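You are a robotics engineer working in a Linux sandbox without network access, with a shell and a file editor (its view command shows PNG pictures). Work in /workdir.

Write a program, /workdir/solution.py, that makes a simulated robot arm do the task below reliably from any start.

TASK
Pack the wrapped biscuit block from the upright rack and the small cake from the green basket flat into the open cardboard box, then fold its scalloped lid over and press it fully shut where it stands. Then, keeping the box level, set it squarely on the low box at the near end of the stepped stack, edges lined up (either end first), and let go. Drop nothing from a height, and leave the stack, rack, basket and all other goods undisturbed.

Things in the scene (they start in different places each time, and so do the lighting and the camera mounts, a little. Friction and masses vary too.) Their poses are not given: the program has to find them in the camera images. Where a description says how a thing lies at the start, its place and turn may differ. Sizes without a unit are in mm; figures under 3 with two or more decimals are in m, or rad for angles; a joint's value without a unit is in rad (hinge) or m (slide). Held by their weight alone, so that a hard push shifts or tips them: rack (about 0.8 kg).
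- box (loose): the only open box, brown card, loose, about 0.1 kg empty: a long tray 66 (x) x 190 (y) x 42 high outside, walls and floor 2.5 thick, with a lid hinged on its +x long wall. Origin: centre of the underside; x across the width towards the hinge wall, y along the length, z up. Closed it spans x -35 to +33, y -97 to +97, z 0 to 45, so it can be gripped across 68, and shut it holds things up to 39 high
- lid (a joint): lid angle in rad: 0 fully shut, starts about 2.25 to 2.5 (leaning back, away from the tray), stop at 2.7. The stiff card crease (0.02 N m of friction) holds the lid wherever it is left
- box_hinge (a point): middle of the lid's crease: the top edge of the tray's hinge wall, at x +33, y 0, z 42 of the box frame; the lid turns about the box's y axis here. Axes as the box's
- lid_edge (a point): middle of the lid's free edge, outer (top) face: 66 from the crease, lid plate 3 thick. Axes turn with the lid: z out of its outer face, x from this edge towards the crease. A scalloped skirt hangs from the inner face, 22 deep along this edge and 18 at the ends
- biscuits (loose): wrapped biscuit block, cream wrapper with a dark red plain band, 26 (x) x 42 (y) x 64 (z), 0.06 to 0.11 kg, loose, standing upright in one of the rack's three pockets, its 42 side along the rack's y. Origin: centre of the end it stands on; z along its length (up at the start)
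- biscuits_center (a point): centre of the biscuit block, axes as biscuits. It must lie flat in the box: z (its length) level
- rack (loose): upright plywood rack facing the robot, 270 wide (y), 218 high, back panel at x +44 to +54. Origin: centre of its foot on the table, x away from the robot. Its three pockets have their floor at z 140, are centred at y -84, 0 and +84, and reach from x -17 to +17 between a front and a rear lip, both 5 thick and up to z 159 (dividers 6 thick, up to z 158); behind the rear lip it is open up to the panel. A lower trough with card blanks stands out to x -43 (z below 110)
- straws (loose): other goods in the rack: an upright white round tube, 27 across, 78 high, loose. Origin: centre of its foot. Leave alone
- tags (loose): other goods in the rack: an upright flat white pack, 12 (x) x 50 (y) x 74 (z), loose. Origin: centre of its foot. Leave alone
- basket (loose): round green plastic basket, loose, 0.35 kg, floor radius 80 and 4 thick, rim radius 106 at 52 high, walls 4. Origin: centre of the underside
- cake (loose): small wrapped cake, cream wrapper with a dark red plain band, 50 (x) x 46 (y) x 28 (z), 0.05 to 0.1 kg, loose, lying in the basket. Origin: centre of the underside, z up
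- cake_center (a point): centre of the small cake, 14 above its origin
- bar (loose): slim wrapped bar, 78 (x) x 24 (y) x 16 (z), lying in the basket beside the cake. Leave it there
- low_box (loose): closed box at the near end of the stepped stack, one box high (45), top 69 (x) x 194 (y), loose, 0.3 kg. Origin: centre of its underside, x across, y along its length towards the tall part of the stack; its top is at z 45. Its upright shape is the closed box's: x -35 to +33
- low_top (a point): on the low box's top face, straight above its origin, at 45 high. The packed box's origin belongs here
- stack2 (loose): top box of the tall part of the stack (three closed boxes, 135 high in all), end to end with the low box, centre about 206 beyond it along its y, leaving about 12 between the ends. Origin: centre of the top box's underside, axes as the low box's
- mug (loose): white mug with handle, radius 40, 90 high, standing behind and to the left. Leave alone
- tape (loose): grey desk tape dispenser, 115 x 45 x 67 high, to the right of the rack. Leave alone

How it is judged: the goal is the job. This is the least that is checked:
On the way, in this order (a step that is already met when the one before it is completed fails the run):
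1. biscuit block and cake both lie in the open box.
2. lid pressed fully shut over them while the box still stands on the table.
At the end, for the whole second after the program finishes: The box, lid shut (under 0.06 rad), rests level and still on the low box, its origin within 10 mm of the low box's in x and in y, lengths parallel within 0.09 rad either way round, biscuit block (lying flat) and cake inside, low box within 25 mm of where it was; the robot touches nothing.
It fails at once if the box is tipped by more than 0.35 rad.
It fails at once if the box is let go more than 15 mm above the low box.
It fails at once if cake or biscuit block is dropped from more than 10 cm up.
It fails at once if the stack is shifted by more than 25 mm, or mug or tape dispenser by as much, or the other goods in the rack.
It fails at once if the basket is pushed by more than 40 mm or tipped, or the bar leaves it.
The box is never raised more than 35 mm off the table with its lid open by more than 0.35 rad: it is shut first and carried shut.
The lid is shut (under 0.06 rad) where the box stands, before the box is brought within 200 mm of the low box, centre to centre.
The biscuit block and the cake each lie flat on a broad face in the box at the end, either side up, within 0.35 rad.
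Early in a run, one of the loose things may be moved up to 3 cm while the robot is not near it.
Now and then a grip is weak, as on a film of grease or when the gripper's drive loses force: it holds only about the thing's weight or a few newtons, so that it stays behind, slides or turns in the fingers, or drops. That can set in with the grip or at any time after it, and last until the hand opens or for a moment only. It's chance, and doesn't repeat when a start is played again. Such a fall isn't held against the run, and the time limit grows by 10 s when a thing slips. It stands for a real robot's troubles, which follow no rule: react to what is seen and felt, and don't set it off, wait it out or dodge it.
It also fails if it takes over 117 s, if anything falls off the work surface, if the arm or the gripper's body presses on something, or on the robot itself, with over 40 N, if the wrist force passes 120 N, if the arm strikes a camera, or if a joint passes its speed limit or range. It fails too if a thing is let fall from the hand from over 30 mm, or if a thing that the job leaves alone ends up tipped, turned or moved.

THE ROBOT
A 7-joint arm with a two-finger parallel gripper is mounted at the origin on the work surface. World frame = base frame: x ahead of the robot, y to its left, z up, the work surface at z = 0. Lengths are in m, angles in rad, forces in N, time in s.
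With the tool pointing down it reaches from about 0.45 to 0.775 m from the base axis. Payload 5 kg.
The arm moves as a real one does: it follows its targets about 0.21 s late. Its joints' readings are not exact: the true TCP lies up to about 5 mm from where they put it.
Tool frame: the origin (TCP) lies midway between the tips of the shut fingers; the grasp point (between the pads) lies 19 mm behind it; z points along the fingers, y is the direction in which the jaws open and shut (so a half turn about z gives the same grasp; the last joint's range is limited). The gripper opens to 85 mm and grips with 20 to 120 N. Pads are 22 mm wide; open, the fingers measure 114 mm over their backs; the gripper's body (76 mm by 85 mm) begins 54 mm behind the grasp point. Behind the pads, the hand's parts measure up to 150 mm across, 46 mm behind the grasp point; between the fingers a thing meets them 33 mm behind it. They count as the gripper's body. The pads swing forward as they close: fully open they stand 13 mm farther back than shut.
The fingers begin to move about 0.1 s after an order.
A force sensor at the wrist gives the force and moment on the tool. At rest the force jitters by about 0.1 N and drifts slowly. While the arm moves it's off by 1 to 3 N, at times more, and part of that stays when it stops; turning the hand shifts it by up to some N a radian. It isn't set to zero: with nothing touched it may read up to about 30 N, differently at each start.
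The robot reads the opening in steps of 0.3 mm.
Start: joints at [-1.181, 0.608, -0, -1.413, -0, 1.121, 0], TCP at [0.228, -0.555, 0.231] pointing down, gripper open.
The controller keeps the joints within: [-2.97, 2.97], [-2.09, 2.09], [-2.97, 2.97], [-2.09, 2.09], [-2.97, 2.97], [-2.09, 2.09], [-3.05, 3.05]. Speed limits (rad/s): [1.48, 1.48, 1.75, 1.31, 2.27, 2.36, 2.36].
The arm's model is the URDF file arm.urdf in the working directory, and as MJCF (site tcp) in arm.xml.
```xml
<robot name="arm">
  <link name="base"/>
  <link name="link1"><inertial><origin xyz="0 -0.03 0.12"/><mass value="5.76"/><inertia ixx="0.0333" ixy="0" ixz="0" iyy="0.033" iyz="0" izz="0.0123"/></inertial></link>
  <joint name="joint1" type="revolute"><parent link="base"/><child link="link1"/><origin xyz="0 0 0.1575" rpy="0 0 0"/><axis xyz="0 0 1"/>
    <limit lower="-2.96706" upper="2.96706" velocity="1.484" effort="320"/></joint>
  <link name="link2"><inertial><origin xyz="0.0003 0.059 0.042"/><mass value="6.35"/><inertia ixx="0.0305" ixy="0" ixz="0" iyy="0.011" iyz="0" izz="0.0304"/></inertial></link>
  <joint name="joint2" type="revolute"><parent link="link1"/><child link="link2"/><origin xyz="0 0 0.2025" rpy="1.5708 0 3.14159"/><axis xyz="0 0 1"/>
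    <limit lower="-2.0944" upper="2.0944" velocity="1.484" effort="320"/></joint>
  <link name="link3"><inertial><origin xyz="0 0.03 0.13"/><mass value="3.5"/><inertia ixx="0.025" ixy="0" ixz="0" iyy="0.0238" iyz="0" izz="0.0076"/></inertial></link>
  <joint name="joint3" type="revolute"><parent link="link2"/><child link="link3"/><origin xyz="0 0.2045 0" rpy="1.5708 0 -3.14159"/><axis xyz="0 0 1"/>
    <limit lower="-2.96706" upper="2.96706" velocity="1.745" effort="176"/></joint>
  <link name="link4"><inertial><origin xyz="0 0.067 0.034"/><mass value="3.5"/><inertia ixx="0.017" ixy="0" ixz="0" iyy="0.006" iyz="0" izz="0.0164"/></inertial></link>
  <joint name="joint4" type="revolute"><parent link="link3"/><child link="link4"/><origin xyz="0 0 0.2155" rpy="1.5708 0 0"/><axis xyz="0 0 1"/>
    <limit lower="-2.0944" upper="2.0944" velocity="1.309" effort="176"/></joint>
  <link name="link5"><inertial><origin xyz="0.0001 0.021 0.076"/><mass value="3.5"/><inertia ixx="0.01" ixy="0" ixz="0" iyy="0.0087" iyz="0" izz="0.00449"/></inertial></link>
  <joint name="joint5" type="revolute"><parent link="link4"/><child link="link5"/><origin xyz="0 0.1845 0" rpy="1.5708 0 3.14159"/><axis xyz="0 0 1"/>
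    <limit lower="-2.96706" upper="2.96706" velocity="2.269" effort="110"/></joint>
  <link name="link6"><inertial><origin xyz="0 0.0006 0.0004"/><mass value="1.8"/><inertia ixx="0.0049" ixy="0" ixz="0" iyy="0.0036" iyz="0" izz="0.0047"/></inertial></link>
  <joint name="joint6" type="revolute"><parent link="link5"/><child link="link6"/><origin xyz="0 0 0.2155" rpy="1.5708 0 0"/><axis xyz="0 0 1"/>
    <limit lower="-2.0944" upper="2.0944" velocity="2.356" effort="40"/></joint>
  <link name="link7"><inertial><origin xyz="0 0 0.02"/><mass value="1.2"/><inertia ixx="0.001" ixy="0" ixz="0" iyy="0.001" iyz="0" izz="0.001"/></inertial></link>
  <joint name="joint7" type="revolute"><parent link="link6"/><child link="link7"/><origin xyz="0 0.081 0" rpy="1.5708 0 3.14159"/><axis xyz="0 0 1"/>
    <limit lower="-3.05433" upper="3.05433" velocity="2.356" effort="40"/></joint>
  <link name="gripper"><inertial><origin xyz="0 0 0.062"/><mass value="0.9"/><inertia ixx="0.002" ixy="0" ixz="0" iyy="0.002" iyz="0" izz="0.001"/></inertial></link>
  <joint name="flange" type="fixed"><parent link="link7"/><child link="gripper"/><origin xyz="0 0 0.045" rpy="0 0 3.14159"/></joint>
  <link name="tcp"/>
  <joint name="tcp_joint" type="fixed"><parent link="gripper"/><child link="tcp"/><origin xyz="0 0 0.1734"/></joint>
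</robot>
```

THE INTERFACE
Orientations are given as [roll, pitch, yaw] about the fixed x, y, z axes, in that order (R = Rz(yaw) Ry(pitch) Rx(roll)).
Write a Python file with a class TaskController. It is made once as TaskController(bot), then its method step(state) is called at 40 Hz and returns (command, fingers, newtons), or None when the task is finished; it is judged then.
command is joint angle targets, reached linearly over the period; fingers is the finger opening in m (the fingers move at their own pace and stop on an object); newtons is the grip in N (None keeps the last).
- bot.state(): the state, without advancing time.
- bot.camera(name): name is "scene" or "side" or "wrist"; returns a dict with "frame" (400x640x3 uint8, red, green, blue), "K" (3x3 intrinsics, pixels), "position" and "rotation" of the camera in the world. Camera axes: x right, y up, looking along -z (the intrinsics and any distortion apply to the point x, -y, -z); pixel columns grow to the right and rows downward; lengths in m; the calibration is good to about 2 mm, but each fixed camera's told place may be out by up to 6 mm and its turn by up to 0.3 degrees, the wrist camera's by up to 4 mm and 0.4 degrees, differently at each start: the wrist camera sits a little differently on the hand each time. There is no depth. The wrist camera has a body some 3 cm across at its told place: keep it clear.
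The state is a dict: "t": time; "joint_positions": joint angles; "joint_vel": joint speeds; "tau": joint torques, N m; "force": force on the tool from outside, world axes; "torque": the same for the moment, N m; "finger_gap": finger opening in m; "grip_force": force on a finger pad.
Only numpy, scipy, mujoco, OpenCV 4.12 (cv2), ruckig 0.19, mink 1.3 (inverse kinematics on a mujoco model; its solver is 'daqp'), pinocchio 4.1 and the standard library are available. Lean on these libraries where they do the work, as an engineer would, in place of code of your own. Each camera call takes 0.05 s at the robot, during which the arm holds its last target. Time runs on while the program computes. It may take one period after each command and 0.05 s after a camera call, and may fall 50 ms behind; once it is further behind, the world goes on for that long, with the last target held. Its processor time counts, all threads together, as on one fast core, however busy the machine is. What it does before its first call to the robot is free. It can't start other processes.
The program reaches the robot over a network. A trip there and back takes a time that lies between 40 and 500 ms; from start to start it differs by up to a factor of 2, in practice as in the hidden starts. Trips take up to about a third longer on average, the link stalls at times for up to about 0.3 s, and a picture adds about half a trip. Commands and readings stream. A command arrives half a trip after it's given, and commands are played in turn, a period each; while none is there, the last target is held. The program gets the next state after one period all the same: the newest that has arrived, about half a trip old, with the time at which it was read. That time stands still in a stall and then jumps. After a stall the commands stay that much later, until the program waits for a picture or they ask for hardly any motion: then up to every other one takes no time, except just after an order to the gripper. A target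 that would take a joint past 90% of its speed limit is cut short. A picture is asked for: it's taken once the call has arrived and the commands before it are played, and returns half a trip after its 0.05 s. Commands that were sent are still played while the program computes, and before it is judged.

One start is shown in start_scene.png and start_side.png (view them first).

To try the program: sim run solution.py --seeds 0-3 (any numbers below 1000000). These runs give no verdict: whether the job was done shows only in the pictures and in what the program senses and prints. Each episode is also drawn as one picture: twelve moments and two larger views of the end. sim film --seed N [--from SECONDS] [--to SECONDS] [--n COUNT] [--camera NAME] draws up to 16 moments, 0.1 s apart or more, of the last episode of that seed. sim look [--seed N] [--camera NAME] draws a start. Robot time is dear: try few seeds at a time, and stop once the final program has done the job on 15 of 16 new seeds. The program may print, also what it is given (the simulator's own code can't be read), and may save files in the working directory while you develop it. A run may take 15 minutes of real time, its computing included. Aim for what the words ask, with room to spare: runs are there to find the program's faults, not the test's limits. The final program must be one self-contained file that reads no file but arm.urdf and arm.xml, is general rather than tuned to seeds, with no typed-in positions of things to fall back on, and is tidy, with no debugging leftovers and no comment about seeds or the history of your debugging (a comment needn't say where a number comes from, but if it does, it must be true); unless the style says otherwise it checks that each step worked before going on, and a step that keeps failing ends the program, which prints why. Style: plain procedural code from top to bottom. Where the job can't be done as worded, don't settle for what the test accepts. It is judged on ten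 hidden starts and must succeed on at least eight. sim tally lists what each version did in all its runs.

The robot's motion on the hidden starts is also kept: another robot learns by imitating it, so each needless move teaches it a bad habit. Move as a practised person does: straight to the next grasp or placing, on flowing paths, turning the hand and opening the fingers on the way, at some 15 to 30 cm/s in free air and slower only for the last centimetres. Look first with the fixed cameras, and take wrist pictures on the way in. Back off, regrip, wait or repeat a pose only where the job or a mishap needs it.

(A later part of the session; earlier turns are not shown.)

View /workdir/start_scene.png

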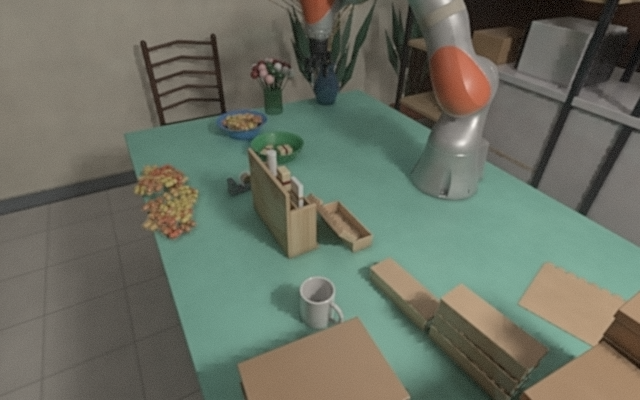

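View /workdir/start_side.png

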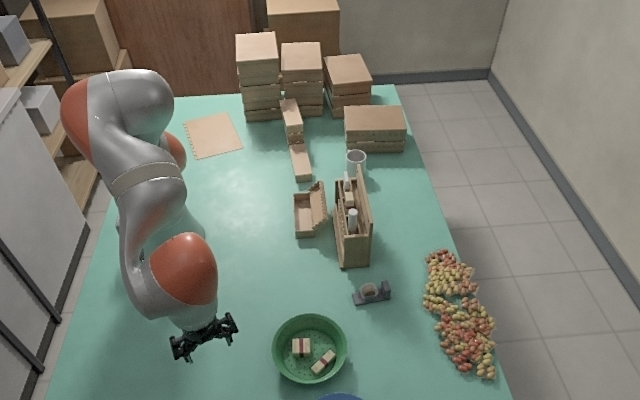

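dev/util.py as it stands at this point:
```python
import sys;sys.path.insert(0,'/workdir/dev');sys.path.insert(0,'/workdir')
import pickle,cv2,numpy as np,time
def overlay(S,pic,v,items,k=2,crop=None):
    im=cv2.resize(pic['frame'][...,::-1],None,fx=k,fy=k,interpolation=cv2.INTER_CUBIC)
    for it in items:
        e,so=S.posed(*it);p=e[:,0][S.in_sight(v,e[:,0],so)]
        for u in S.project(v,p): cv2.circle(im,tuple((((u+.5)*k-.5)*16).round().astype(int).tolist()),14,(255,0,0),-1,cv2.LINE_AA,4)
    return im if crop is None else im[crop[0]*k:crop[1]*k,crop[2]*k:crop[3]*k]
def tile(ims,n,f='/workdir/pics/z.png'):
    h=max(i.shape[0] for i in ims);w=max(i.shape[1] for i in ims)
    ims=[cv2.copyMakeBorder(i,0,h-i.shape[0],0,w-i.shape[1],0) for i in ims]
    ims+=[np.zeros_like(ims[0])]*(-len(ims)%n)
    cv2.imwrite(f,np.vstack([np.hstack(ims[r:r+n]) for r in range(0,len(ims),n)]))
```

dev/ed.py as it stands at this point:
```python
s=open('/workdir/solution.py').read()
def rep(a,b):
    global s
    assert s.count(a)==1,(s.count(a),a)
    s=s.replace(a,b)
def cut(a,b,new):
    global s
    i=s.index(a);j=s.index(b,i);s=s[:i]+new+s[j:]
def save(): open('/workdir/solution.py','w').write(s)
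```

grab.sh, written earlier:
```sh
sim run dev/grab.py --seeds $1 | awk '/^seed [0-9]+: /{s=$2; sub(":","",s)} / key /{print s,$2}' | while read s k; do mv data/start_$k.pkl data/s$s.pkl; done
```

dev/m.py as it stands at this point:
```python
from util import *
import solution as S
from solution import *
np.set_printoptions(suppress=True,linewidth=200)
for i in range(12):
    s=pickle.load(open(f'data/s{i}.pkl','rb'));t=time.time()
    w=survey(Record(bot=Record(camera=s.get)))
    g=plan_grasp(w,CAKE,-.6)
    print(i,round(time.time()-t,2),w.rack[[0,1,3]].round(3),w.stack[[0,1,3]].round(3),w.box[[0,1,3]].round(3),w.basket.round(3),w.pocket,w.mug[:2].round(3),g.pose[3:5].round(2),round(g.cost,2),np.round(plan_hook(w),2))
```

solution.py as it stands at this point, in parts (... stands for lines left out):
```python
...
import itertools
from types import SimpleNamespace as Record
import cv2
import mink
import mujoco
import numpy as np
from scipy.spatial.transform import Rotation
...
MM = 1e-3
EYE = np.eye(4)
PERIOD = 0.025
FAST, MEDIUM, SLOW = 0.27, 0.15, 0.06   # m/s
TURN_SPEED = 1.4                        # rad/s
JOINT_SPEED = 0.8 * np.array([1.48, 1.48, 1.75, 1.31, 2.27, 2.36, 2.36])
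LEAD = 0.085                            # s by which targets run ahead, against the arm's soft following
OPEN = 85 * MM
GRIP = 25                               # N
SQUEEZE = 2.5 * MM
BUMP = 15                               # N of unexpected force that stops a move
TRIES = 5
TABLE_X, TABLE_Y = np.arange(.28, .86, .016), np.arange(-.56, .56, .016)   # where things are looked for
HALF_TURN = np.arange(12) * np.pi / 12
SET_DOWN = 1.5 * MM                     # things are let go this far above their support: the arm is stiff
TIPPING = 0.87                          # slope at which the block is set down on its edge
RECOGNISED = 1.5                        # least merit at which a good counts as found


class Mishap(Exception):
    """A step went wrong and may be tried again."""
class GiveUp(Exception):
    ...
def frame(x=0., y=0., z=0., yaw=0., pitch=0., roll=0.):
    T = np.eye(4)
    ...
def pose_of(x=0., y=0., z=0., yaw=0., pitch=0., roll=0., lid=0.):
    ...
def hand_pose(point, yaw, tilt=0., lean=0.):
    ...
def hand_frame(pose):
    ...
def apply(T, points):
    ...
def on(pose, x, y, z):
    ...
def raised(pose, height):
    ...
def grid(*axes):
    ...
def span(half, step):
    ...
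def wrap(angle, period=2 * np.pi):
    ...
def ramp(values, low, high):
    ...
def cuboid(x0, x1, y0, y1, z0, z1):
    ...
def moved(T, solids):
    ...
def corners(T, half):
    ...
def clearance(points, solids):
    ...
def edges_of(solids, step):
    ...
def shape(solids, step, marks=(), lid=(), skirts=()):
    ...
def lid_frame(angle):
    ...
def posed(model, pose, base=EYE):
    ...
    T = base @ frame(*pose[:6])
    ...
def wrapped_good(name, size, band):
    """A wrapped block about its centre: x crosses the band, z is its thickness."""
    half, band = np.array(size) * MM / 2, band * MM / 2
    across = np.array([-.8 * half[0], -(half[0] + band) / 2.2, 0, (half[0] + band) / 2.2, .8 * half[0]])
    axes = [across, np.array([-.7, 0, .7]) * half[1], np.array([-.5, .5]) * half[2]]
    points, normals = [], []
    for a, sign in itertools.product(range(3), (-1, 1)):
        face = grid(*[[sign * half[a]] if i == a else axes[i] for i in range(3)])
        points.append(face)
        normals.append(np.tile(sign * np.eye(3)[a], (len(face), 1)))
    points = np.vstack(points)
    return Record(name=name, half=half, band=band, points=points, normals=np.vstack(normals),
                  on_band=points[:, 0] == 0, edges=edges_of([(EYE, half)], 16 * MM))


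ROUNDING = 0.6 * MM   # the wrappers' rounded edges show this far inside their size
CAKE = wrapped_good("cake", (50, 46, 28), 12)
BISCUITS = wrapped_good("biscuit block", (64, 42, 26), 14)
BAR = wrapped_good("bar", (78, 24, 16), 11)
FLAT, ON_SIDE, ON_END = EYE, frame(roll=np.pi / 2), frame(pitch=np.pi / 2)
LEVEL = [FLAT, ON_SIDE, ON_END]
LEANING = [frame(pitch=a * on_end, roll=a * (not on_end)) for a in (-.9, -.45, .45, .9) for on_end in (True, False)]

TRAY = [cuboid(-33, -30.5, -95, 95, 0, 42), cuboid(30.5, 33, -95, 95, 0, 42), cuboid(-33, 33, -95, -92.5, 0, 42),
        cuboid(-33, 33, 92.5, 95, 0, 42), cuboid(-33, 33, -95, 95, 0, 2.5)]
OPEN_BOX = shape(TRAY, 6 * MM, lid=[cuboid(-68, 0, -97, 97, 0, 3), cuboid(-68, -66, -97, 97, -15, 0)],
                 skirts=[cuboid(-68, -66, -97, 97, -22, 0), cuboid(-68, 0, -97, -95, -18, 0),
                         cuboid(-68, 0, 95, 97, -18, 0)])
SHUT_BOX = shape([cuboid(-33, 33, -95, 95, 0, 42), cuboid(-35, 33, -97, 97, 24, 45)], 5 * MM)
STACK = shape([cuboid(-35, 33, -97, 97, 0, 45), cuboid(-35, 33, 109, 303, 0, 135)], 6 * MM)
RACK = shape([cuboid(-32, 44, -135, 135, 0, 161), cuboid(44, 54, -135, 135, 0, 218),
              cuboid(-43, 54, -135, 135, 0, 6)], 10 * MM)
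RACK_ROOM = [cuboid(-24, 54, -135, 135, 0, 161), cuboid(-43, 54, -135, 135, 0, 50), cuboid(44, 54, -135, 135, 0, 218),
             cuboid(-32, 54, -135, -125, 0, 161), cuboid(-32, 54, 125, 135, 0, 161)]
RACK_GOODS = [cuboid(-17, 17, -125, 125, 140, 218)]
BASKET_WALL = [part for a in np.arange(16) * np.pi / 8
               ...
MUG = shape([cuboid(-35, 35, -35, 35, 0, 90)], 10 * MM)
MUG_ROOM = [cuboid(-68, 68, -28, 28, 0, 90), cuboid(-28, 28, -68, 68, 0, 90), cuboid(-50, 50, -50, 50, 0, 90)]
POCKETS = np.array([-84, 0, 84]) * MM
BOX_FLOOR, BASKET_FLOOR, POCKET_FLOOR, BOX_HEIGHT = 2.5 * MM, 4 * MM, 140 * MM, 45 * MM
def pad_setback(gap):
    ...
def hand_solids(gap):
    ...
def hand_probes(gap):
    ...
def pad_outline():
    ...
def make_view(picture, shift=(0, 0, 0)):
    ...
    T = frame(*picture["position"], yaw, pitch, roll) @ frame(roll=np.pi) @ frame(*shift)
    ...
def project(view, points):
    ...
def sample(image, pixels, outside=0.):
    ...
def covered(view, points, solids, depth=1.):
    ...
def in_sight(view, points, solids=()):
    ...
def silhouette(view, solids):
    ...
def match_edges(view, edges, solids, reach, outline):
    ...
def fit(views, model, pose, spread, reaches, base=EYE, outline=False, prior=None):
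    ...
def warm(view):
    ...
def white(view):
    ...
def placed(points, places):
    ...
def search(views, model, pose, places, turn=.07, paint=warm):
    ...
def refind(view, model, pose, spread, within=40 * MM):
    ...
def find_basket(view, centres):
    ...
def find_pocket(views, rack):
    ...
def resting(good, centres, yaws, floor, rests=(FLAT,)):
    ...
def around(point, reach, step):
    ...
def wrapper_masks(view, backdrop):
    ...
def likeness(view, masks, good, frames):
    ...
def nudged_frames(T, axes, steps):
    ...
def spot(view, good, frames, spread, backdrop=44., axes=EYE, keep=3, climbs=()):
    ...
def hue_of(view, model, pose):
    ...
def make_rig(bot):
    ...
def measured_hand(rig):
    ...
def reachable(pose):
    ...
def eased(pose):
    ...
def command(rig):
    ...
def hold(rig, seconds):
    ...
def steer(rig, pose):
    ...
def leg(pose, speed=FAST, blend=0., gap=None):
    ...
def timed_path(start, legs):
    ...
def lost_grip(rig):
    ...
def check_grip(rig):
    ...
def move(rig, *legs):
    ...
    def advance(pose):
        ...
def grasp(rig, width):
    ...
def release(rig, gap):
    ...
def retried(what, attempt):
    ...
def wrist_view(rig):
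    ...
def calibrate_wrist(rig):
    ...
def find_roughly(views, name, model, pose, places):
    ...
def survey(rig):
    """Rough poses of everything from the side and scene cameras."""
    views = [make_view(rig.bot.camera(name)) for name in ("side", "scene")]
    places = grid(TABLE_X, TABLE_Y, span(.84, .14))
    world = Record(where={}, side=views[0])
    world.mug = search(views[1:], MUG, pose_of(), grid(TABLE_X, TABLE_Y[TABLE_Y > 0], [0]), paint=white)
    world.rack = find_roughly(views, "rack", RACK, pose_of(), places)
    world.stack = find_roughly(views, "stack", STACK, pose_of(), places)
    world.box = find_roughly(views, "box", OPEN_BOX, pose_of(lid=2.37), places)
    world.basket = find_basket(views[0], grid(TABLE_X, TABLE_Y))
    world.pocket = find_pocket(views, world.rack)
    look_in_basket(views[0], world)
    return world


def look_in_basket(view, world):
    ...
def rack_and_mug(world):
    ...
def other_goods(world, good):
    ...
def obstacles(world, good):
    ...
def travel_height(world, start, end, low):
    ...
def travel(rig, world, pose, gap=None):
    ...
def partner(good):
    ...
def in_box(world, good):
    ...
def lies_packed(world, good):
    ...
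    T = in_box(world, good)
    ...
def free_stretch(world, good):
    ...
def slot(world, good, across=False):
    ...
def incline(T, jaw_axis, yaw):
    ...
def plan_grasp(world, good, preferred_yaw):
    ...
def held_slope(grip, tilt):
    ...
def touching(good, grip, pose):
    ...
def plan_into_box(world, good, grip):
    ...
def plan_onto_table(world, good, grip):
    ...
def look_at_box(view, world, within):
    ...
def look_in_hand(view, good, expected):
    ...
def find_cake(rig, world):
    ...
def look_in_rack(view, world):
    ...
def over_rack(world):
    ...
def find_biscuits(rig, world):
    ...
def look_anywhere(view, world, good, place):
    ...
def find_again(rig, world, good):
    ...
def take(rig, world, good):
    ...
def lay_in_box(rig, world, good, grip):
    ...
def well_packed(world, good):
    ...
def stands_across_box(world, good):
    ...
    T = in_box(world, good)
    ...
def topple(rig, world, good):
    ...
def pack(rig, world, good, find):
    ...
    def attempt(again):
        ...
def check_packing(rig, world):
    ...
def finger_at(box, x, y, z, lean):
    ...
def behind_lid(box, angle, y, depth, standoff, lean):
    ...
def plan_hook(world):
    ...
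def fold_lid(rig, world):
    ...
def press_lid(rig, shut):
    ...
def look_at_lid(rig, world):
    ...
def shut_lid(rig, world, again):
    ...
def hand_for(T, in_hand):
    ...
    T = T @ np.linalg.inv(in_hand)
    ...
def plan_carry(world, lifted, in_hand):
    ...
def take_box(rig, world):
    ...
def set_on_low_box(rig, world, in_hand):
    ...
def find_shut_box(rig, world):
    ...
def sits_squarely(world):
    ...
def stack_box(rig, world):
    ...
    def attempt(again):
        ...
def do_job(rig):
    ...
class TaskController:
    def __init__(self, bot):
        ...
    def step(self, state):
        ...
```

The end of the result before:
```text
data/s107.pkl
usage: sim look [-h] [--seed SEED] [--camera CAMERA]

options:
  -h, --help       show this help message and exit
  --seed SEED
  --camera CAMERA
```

```bash
cd /workdir; cat > dev/sv.py <<'EOF'
from util import *
import solution as S
from solution import *
np.set_printoptions(suppress=True,linewidth=200)
ims=[]
for i in sys.argv[2:]:
    s=pickle.load(open(f'data/s{i}.pkl','rb'));got=[];f0=S.fit
    def fit_(views,model,pose,*a,**k):
        r=f0(views,model,pose,*a,**k)
        if len(views)==2: got.append((model,*r))
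        return r
    S.fit=fit_;t=time.time();w=None
    try: w=survey(Record(bot=Record(camera=s.get)))
    except Mishap as m: print(m)
    S.fit=f0
    print(i,round(time.time()-t,2),*[f"{p[[0,1,3]].round(3)} {q:.2f}" for m,p,q in got],*((w.basket.round(2),w.pocket,w.mug[:2].round(2)) if w else ()))
    for n in sys.argv[1].split(','):
        v=make_view(s[n]);it=[(m,p) for m,p,q in got]
        if w: it+=[(MUG,w.mug),(shape([(w.where['cake'],CAKE.half)],.006),pose_of()),(shape([(frame(*on(w.rack,0,w.pocket,.172))@ON_END,BISCUITS.half)],.006),pose_of())]
        im=overlay(S,s[n],v,it,k=2 if len(sys.argv)<5 else 1,crop=None if len(sys.argv)<5 else (40,400,220,480));cv2.putText(im,i,(5,20),0,.7,(0,0,255),2);ims.append(im)
tile(ims,2 if len(sys.argv)<5 else 8)
EOF
python dev/sv.py side,scene 107
```

View /workdir/pics/z.png

```text
the box is not to be seen
107 0.75 [0.696 0.094 0.002] 0.34 [ 0.397  0.366 -0.135] 0.34 [0.74  0.451 0.391] 0.08
```

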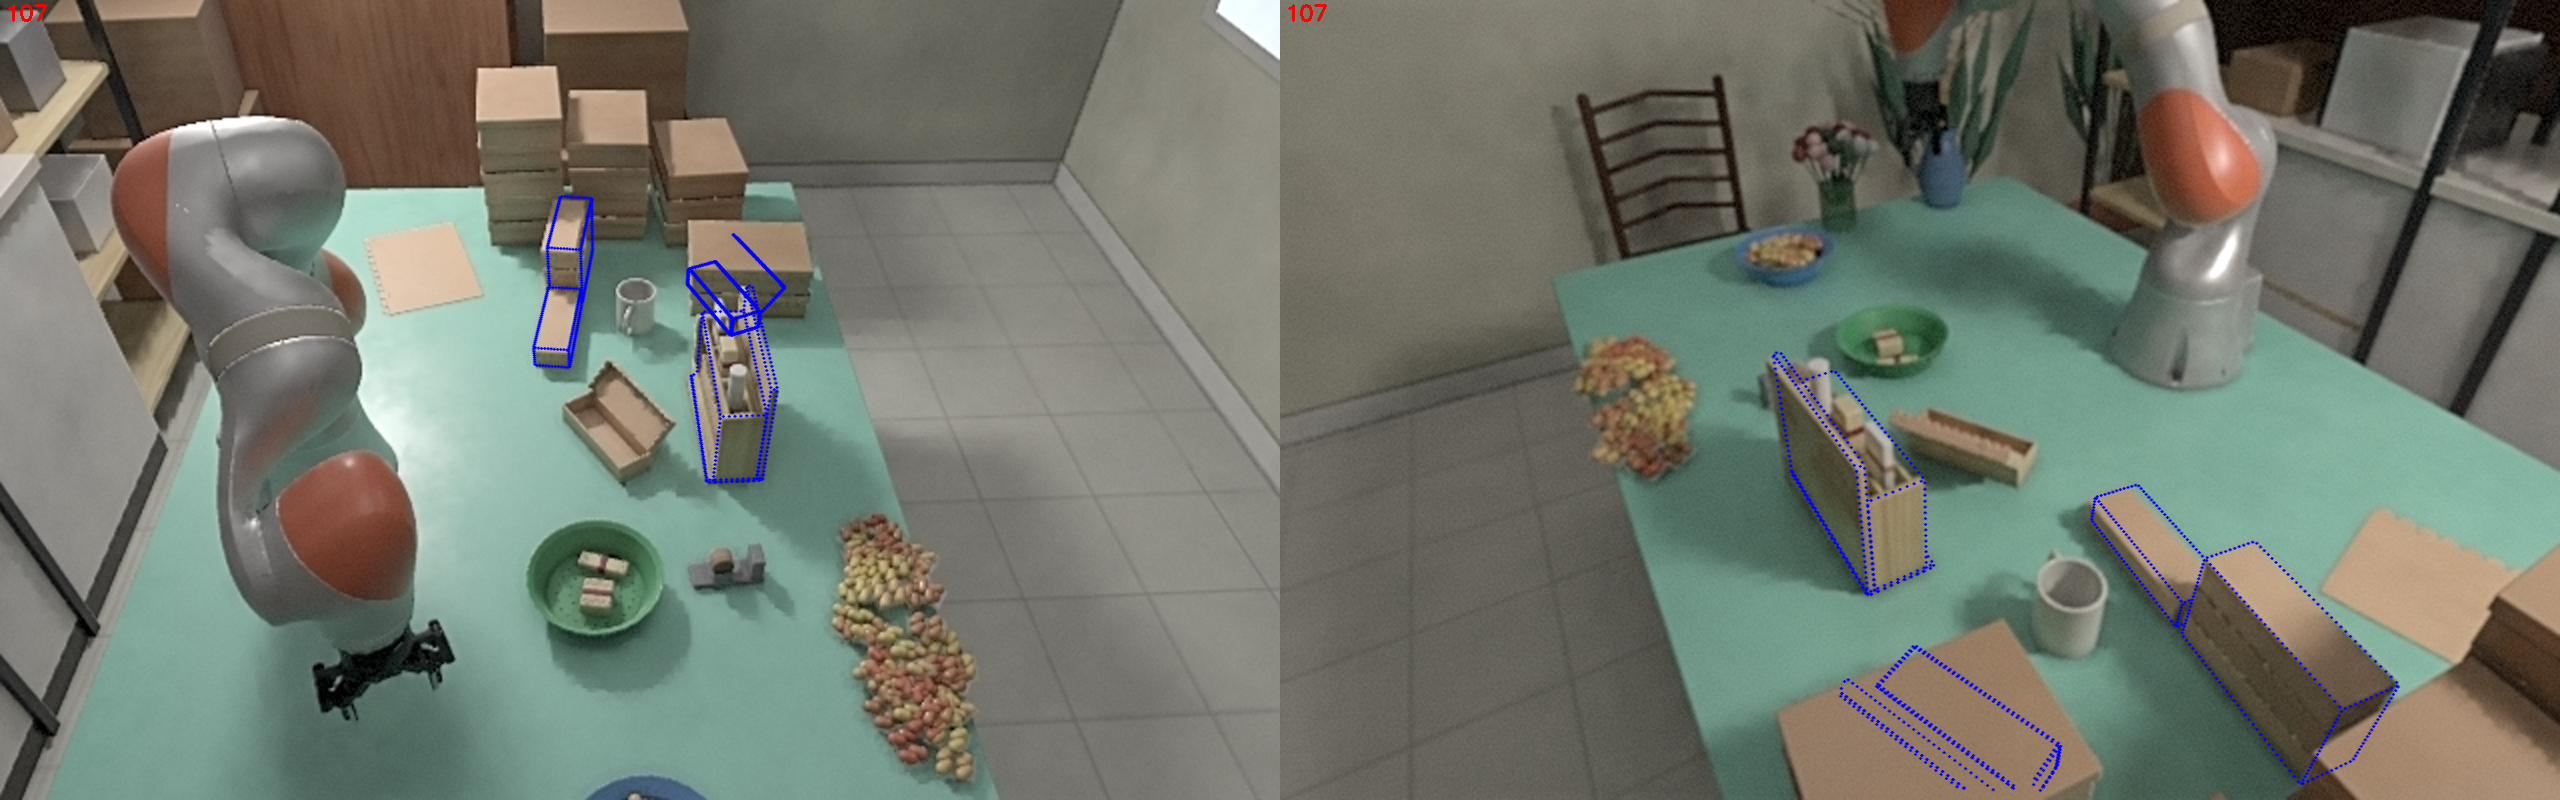

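```bash
cd /workdir; bash dev/grab.sh 200-223; python dev/sv.py side $(seq 200 223)
```

View /workdir/pics/z.png

```text
200 1.45 [ 0.67  -0.014  0.006] 0.50 [0.431 0.306 0.529] 0.43 [ 0.509 -0.085 -0.265] 0.50 [ 0.54 -0.37] 0.084 [0.7  0.28]
201 1.14 [ 0.66  -0.009  0.136] 0.32 [ 0.409  0.272 -0.266] 0.52 [ 0.449 -0.082 -0.352] 0.44 [ 0.4  -0.35] -0.084 [0.69 0.24]
202 1.16 [ 0.688 -0.049 -0.14 ] 0.51 [ 0.559  0.323 -0.041] 0.59 [ 0.478  0.006 -0.001] 0.69 [ 0.42 -0.4 ] 0.0 [0.71 0.24]
203 1.2 [ 0.667  0.084 -0.002] 0.46 [0.485 0.305 0.101] 0.54 [ 0.491  0.057 -0.045] 0.62 [ 0.43 -0.22] 0.0 [0.67 0.3 ]
204 1.31 [0.653 0.073 0.123] 0.51 [0.539 0.345 0.392] 0.45 [ 0.478  0.014 -0.366] 0.53 [ 0.54 -0.24] 0.0 [0.64 0.31]
205 1.28 [ 0.715 -0.032 -0.073] 0.41 [ 0.461  0.369 -0.014] 0.37 [ 0.568 -0.076 -0.091] 0.50 [ 0.41 -0.27] -0.084 [0.74 0.24]
206 1.21 [ 0.642 -0.027 -0.148] 0.39 [0.551 0.258 0.241] 0.42 [ 0.475  0.032 -0.211] 0.38 [ 0.48 -0.4 ] 0.084 [0.69 0.27]
207 1.35 [ 0.703 -0.032 -0.054] 0.48 [0.514 0.262 0.028] 0.75 [0.556 0.034 0.106] 0.50 [ 0.44 -0.24] 0.084 [0.7  0.24]
208 1.24 [ 0.662  0.027 -0.06 ] 0.44 [0.55  0.284 0.144] 0.35 [ 0.45  -0.051  0.139] 0.54 [ 0.47 -0.33] -0.084 [0.74 0.29]
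the box is not to be seen
209 1.04 [ 0.694  0.068 -0.145] 0.48 [0.398 0.275 0.054] 0.46 [0.757 0.441 0.465] 0.08
210 1.22 [ 0.676 -0.119 -0.028] 0.63 [0.415 0.272 0.291] 0.54 [ 0.71   0.5   -0.084] 0.41 [ 0.4  -0.24] 0.084 [0.68 0.29]
211 1.28 [0.662 0.065 0.036] 0.34 [0.508 0.289 0.303] 0.43 [ 0.849  0.509 -0.23 ] 0.12 [ 0.47 -0.44] 0.0 [0.67 0.31]
212 1.28 [ 0.7   -0.017 -0.2  ] 0.36 [ 0.462  0.238 -0.509] 0.32 [ 0.489 -0.066  0.312] 0.48 [ 0.41 -0.45] 0.084 [0.74 0.28]
213 1.19 [ 0.695 -0.016 -0.203] 0.41 [0.616 0.29  0.355] 0.40 [ 0.512  0.064 -0.242] 0.63 [ 0.41 -0.41] -0.084 [0.74 0.24]
214 1.16 [0.696 0.057 0.018] 0.41 [0.455 0.256 0.116] 0.52 [ 0.44  -0.035  0.447] 0.54 [ 0.44 -0.41] 0.084 [0.67 0.33]
215 1.42 [0.66  0.032 0.168] 0.52 [ 0.419  0.384 -0.323] 0.41 [ 0.72   0.497 -0.038] 0.14 [ 0.42 -0.29] 0.0 [0.67 0.32]
216 1.42 [0.617 0.115 0.025] 0.47 [0.457 0.307 0.265] 0.54 [ 0.492 -0.131 -0.363] 0.61 [ 0.49 -0.45] 0.0 [0.73 0.27]
217 1.2 [0.659 0.068 0.108] 0.33 [ 0.377  0.299 -0.143] 0.41 [ 0.432  0.025 -0.192] 0.54 [ 0.5 -0.4] 0.084 [0.72 0.29]
218 1.42 [0.711 0.03  0.172] 0.55 [ 0.404  0.306 -0.34 ] 0.49 [ 0.546 -0.078 -0.323] 0.62 [ 0.43 -0.45] 0.0 [0.65 0.26]
219 1.43 [0.706 0.02  0.056] 0.34 [ 0.545  0.282 -0.127] 0.48 [ 0.844  0.499 -0.188] 0.10 [ 0.44 -0.29] 0.0 [0.68 0.27]
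220 1.33 [0.699 0.045 0.061] 0.41 [0.559 0.275 0.053] 0.69 [ 0.567 -0.122  0.137] 0.56 [ 0.39 -0.37] 0.0 [0.72 0.27]
221 1.26 [ 0.715  0.084 -0.025] 0.57 [ 0.516  0.2   -0.287] 0.80 [ 0.463 -0.124 -0.014] 0.76 [ 0.49 -0.4 ] -0.084 [0.76 0.29]
222 1.31 [0.712 0.03  0.094] 0.39 [0.46  0.35  0.472] 0.40 [0.539 0.095 0.397] 0.36 [ 0.34 -0.3 ] 0.0 [0.67 0.27]
223 1.3 [0.704 0.084 0.226] 0.49 [ 0.544  0.228 -0.094] 0.81 [ 0.513 -0.054 -0.409] 0.61 [ 0.52 -0.32] 0.084 [0.67 0.31]
```

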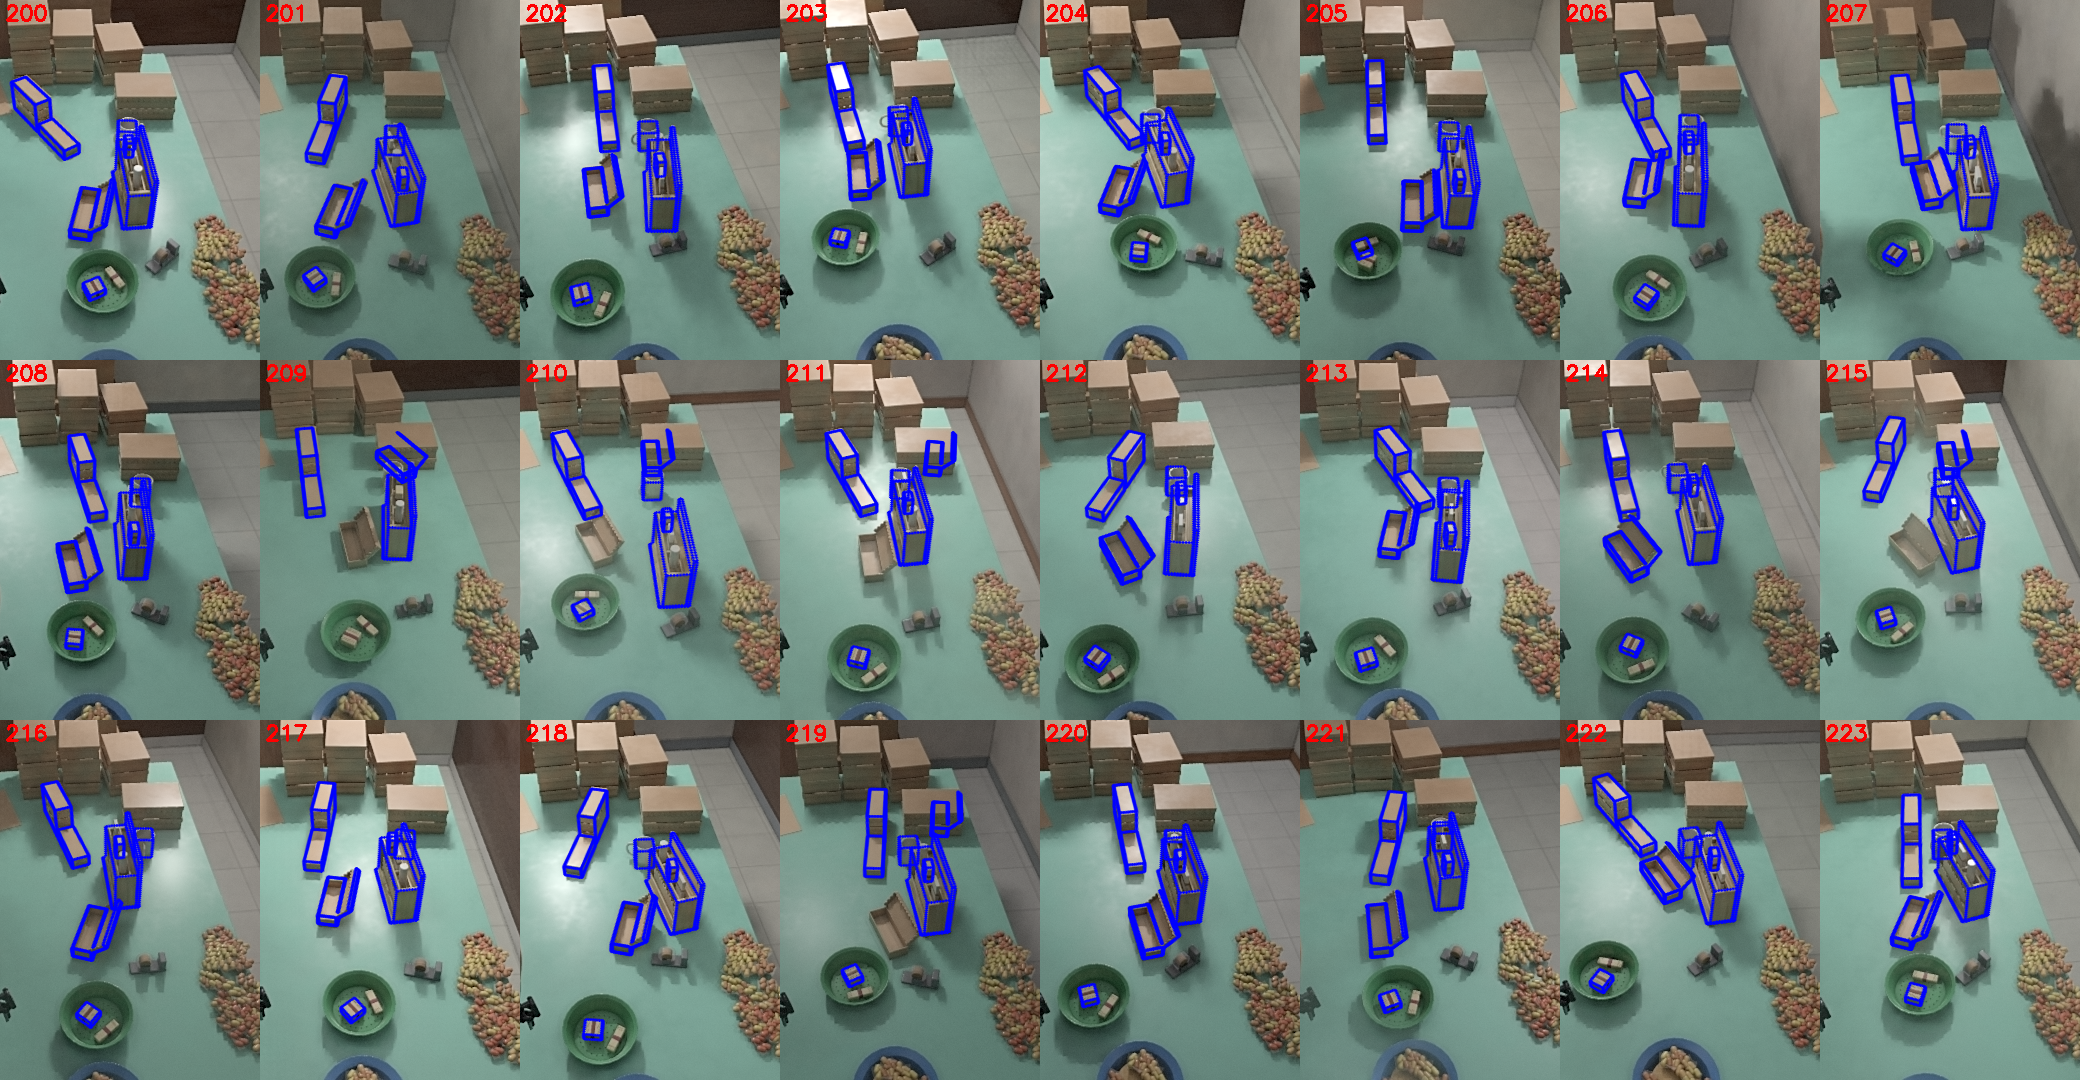

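```bash
cd /workdir; python - <<'EOF'
import sys;sys.path.insert(0,'dev');from ed import *
rep('''SHUT_BOX = shape(''','''OPEN_BOX_BULK = shape([cuboid(-33, 33, -95, 95, 0, 42)], 6 * MM, lid=[cuboid(-68, 0, -97, 97, -18, 3)])
SHUT_BOX = shape(''')
rep('''find_roughly(views, "box", OPEN_BOX,''','''find_roughly(views, "box", OPEN_BOX_BULK,''')
rep("SET_DOWN = 1.5 * MM ","SET_DOWN = 2.5 * MM ")
save()
EOF
cat > dev/mg.py <<'EOF'
from util import *
import solution as S,glob,re
from solution import *
np.set_printoptions(suppress=True,linewidth=200)
def score(views,model,pose,paint=warm,margin=10):
    masks=[np.where(silhouette(v,v.blockers),.9,paint(v)).astype(np.float32) for v in views]
    e=edges_of(posed(model,pose*[0,0,1,0,1,1,1])[1],.025);pl=pose[[0,1,3]][None]
    i,o=(placed(e[:,0]+s*margin*MM*e[:,2],pl) for s in(-1,1))
    return float(sum((2*sample(m,project(v,i),.9)-sample(m,project(v,o),.9)).mean(1) for v,m in zip(views,masks))[0])
s0=S.search;M=[]
def search_(views,model,pose,places,turn=.07,paint=warm):
    r=s0(views,model,pose,places,turn,paint)
    r2=s0(views,model,pose,places[np.linalg.norm(places[:,:2]-r[:2],axis=1)>.15],turn,paint)
    a,b=score(views,model,r,paint),score(views,model,r2,paint);M.append(a-b)
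    print(f"| {r[[0,1,3]].round(2)} {a:.2f} vs {r2[:2].round(2)} {b:.2f}",end=' ');return r
S.search=search_
for i in sorted(int(re.findall(r'\d+',f)[0]) for f in glob.glob('data/s[0-9]*.pkl')):
    s=pickle.load(open(f'data/s{i}.pkl','rb'));print(i,end=' ')
    try: w=survey(Record(bot=Record(camera=s.get)))
    except Mishap as m: print(m,end='')
    print()
print(np.array(M).reshape(-1,4).min(0))
EOF
python dev/mg.py
```

```text
0 | [ 0.7   0.29 -0.12] 1.32 vs [0.86 0.53] 1.01 | [ 0.7  -0.01 -0.11] 2.60 vs [0.73 0.54] 2.05 | [ 0.43  0.24 -0.14] 2.87 vs [0.72 0.46] 2.20 | [0.55 0.11 0.19] 2.71 vs [0.72 0.49] 2.19 
1 | [ 0.72  0.23 -0.11] 1.41 vs [0.85 0.55] 1.01 | [0.68 0.01 0.14] 2.46 vs [0.72 0.56] 2.10 | [0.46 0.23 0.23] 2.59 vs [0.71 0.51] 2.12 | [ 0.51 -0.12 -0.09] 2.71 vs [ 0.87 -0.34] 2.21 
2 | [ 0.71  0.28 -0.12] 1.37 vs [0.84 0.54] 1.01 | [ 0.7  -0.01  0.04] 2.64 vs [0.58 0.54] 2.10 | [ 0.52  0.25 -0.26] 2.71 vs [0.56 0.39] 2.13 | [ 0.52  0.03 -0.14] 2.72 vs [ 0.87 -0.37] 2.21 
3 | [ 0.83  0.15 -0.09] 1.69 vs [0.85 0.56] 1.01 | [0.68 0.13 0.21] 2.45 vs [0.79 0.51] 2.03 | [0.42 0.36 0.46] 2.70 vs [0.37 0.48] 2.31 | [0.54 0.08 0.14] 2.48 vs [ 0.87 -0.37] 2.21 
4 | [ 0.75  0.26 -0.12] 1.62 vs [0.86 0.55] 1.01 | [ 0.71  0.01 -0.09] 2.46 vs [0.73 0.56] 2.04 | [0.43 0.25 0.04] 2.90 vs [0.42 0.42] 2.27 | [ 0.55 -0.13 -0.4 ] 2.61 vs [0.72 0.52] 2.15 
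5 | [ 0.75  0.26 -0.12] 1.56 vs [0.85 0.55] 1.01 | [ 0.7   0.05 -0.04] 2.39 vs [0.8  0.52] 2.01 | [0.54 0.37 0.44] 2.78 vs [0.47 0.51] 2.22 | [ 0.54 -0.14  0.19] 2.63 vs [0.72 0.5 ] 2.15 
6 | [ 0.71  0.26 -0.12] 1.17 vs [0.86 0.54] 1.01 | [ 0.71 -0.06  0.05] 2.67 vs [0.48 0.5 ] 2.18 | [ 0.46  0.34 -0.23] 2.65 vs [0.49 0.48] 2.26 | [ 0.5  -0.1  -0.25] 2.59 vs [0.73 0.48] 2.15 
7 | [ 0.69  0.27 -0.12] 1.35 vs [0.87 0.52] 1.01 | [0.58 0.05 0.18] 2.56 vs [0.72 0.55] 2.05 | [ 0.44  0.36 -0.21] 2.63 vs [0.47 0.5 ] 2.24 | [ 0.44 -0.1  -0.05] 2.52 vs [ 0.87 -0.34] 2.21 
8 | [0.71 0.3  0.  ] 1.12 vs [0.84 0.54] 1.01 | [ 0.63 -0.02 -0.23] 2.64 vs [0.73 0.53] 2.10 | [0.49 0.36 0.46] 2.75 vs [0.42 0.5 ] 2.26 | [ 0.5   0.01 -0.04] 2.60 vs [0.71 0.48] 2.17 
9 | [ 0.67  0.27 -0.12] 1.33 vs [0.83 0.56] 1.01 | [ 0.69  0.06 -0.07] 2.44 vs [0.71 0.48] 2.06 | [0.51 0.39 0.4 ] 2.68 vs [0.45 0.53] 2.24 | [ 0.53 -0.15 -0.14] 2.67 vs [ 0.87 -0.36] 2.19 
10 | [ 0.73  0.27 -0.12] 1.65 vs [0.85 0.55] 1.01 | [ 0.68 -0.08  0.09] 2.64 vs [0.73 0.56] 2.09 | [0.5  0.38 0.38] 2.55 vs [0.45 0.52] 2.24 | [ 0.51 -0.03 -0.04] 2.76 vs [0.73 0.45] 2.24 
11 | [ 0.71  0.28 -0.12] 1.48 vs [0.86 0.56] 1.01 | [0.72 0.02 0.11] 2.42 vs [0.73 0.55] 2.08 | [0.44 0.31 0.07] 2.87 vs [0.43 0.46] 2.33 | [ 0.56 -0.08 -0.21] 2.54 vs [ 0.87 -0.36] 2.23 
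107 | [0.57 0.39 0.12] 1.05 vs [0.86 0.55] 1.01 | [0.7  0.1  0.02] 2.45 vs [0.8  0.53] 2.00 | [ 0.4   0.37 -0.11] 2.70 vs [0.41 0.51] 2.33 | [0.49 0.06 0.54] 2.77 vs [0.71 0.48] 2.16 
200 | [ 0.7   0.28 -0.12] 1.36 vs [0.81 0.54] 1.01 | [ 0.67 -0.01  0.  ] 2.60 vs [0.73 0.53] 2.04 | [0.43 0.31 0.52] 2.56 vs [0.73 0.46] 2.15 | [ 0.51 -0.09 -0.26] 2.56 vs [ 0.86 -0.4 ] 2.21 
201 | [ 0.69  0.24 -0.09] 1.21 vs [0.85 0.55] 1.01 | [ 0.66 -0.01  0.14] 2.56 vs [0.8  0.52] 2.00 | [ 0.41  0.27 -0.26] 2.61 vs [0.45 0.42] 2.14 | [ 0.45 -0.08 -0.38] 2.49 vs [ 0.87 -0.37] 2.22 
202 | [ 0.71  0.24 -0.12] 1.44 vs [0.85 0.56] 1.01 | [ 0.69 -0.04 -0.16] 2.65 vs [0.73 0.56] 2.04 | [ 0.56  0.32 -0.04] 2.77 vs [0.56 0.47] 2.34 | [0.48 0.01 0.02] 2.82 vs [ 0.68 -0.03] 2.22 
203 | [ 0.67  0.3  -0.12] 1.26 vs [0.82 0.55] 1.01 | [0.66 0.09 0.  ] 2.43 vs [0.73 0.56] 2.09 | [0.49 0.3  0.11] 2.85 vs [0.49 0.15] 2.28 | [ 0.49  0.07 -0.04] 2.68 vs [0.72 0.48] 2.15 
204 | [ 0.64  0.31 -0.12] 1.13 vs [0.84 0.55] 1.01 | [0.65 0.08 0.14] 2.59 vs [0.73 0.56] 2.06 | [0.54 0.35 0.4 ] 2.77 vs [0.48 0.49] 2.18 | [ 0.48  0.02 -0.37] 2.59 vs [ 0.87 -0.37] 2.18 
205 | [ 0.74  0.24 -0.12] 1.59 vs [0.83 0.54] 1.01 | [ 0.71 -0.03 -0.09] 2.39 vs [0.73 0.56] 2.11 | [0.46 0.37 0.  ] 2.65 vs [0.46 0.51] 2.27 | [ 0.57 -0.07 -0.07] 2.63 vs [ 0.87 -0.37] 2.21 
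206 | [ 0.69  0.27 -0.12] 1.15 vs [0.8  0.54] 1.01 | [ 0.64 -0.02 -0.19] 2.40 vs [0.73 0.55] 2.02 | [0.55 0.26 0.23] 2.55 vs [0.73 0.46] 2.14 | [ 0.48  0.03 -0.25] 2.51 vs [0.64 0.02] 2.19 
207 | [ 0.7   0.24 -0.12] 1.07 vs [0.83 0.56] 1.01 | [ 0.7  -0.03 -0.05] 2.37 vs [0.72 0.56] 2.08 | [0.51 0.26 0.04] 2.83 vs [0.51 0.41] 2.30 | [0.55 0.03 0.12] 2.57 vs [ 0.87 -0.34] 2.17 
208 | [ 0.74  0.29 -0.12] 1.16 vs [0.84 0.53] 1.01 | [ 0.65  0.03 -0.07] 2.51 vs [0.74 0.56] 2.07 | [0.55 0.28 0.14] 2.81 vs [0.7  0.22] 2.16 | [ 0.45 -0.05  0.12] 2.75 vs [ 0.87 -0.38] 2.18 
209 | [ 0.7   0.29 -0.05] 1.08 vs [0.84 0.55] 1.01 | [ 0.69  0.07 -0.16] 2.53 vs [0.73 0.52] 2.05 | [0.39 0.28 0.02] 2.75 vs [0.39 0.43] 2.30 | [0.53 0.   0.07] 2.66 vs [0.69 0.11] 2.19 
210 | [ 0.68  0.29 -0.07] 1.11 vs [0.85 0.54] 1.01 | [ 0.68 -0.11 -0.04] 2.65 vs [0.73 0.55] 2.08 | [0.41 0.27 0.28] 2.74 vs [0.71 0.47] 2.19 | [0.43 0.02 0.3 ] 2.64 vs [ 0.87 -0.36] 2.21 
211 | [ 0.67  0.31 -0.12] 1.27 vs [0.86 0.55] 1.01 | [0.66 0.07 0.  ] 2.19 vs [0.73 0.52] 2.06 | [0.51 0.29 0.3 ] 2.76 vs [0.68 0.31] 2.18 | [ 0.52 -0.04  0.04] 2.48 vs [ 0.87 -0.37] 2.22 
212 | [ 0.74  0.28 -0.12] 1.34 vs [0.82 0.55] 1.01 | [ 0.7  -0.01 -0.21] 2.41 vs [0.73 0.55] 2.04 | [ 0.47  0.24 -0.51] 2.56 vs [0.71 0.51] 2.12 | [ 0.49 -0.07  0.26] 2.74 vs [ 0.87 -0.38] 2.18 
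213 | [ 0.74  0.24 -0.09] 1.38 vs [0.85 0.54] 1.01 | [ 0.7  -0.01 -0.21] 2.47 vs [0.8  0.52] 2.01 | [0.61 0.29 0.33] 2.79 vs [0.71 0.5 ] 2.13 | [ 0.51  0.07 -0.23] 2.72 vs [ 0.69 -0.  ] 2.20 
214 | [ 0.67  0.33 -0.02] 1.05 vs [0.82 0.55] 1.01 | [0.7  0.07 0.  ] 2.52 vs [0.73 0.54] 2.07 | [0.45 0.26 0.11] 2.81 vs [0.71 0.45] 2.13 | [ 0.44 -0.03  0.44] 2.53 vs [ 0.87 -0.36] 2.20 
215 | [ 0.67  0.32 -0.12] 1.32 vs [0.84 0.55] 1.01 | [0.66 0.04 0.16] 2.59 vs [0.73 0.55] 2.09 | [ 0.42  0.4  -0.32] 2.50 vs [0.68 0.35] 2.19 | [ 0.51 -0.01  0.49] 2.39 vs [0.42 0.43] 2.16 
216 | [ 0.73  0.27 -0.12] 1.57 vs [0.84 0.55] 1.01 | [0.62 0.12 0.  ] 2.47 vs [0.72 0.46] 2.04 | [0.46 0.31 0.26] 2.82 vs [0.42 0.45] 2.18 | [ 0.49 -0.13 -0.38] 2.46 vs [ 0.87 -0.38] 2.19 
217 | [ 0.72  0.29 -0.12] 1.34 vs [0.83 0.56] 1.01 | [0.66 0.07 0.11] 2.45 vs [0.67 0.23] 2.10 | [ 0.38  0.3  -0.12] 2.85 vs [0.39 0.45] 2.28 | [ 0.43  0.02 -0.12] 2.73 vs [ 0.87 -0.35] 2.19 
218 | [ 0.65  0.26 -0.05] 1.35 vs [0.82 0.55] 1.01 | [0.71 0.03 0.18] 2.58 vs [0.43 0.46] 2.11 | [ 0.4   0.31 -0.35] 2.71 vs [0.45 0.45] 2.14 | [ 0.55 -0.07 -0.3 ] 2.61 vs [ 0.87 -0.36] 2.23 
219 | [ 0.68  0.27 -0.04] 1.18 vs [0.86 0.55] 1.01 | [0.7  0.02 0.07] 2.53 vs [0.73 0.55] 2.01 | [ 0.54  0.28 -0.12] 2.79 vs [0.56 0.42] 2.26 | [ 0.55 -0.11  0.23] 2.55 vs [0.72 0.49] 2.16 
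220 | [ 0.72  0.27 -0.12] 1.52 vs [0.85 0.54] 1.01 | [0.7  0.04 0.05] 2.40 vs [0.73 0.54] 2.05 | [0.56 0.28 0.05] 2.91 vs [0.55 0.43] 2.32 | [ 0.57 -0.12  0.14] 2.56 vs [ 0.87 -0.38] 2.20 
221 | [ 0.76  0.29 -0.12] 1.24 vs [0.86 0.55] 1.01 | [ 0.71  0.09 -0.04] 2.47 vs [0.74 0.3 ] 2.09 | [ 0.51  0.2  -0.3 ] 2.73 vs [0.74 0.29] 2.14 | [ 0.46 -0.12 -0.02] 2.76 vs [ 0.87 -0.39] 2.16 
222 | [0.67 0.27 0.12] 1.21 vs [0.86 0.56] 1.01 | [0.71 0.03 0.11] 2.55 vs [0.79 0.5 ] 2.05 | [0.46 0.35 0.46] 2.82 vs [0.39 0.48] 2.28 | [0.54 0.09 0.42] 2.64 vs [0.71 0.49] 2.19 
223 | [ 0.67  0.31 -0.09] 1.06 vs [0.84 0.55] 1.01 | [0.7  0.09 0.21] 2.60 vs [0.73 0.54] 2.09 | [ 0.54  0.23 -0.11] 2.99 vs [0.56 0.4 ] 2.31 | [ 0.51 -0.05 -0.42] 2.62 vs [ 0.87 -0.37] 2.21 
[0.0392611  0.1317265  0.30685282 0.22999358]
```

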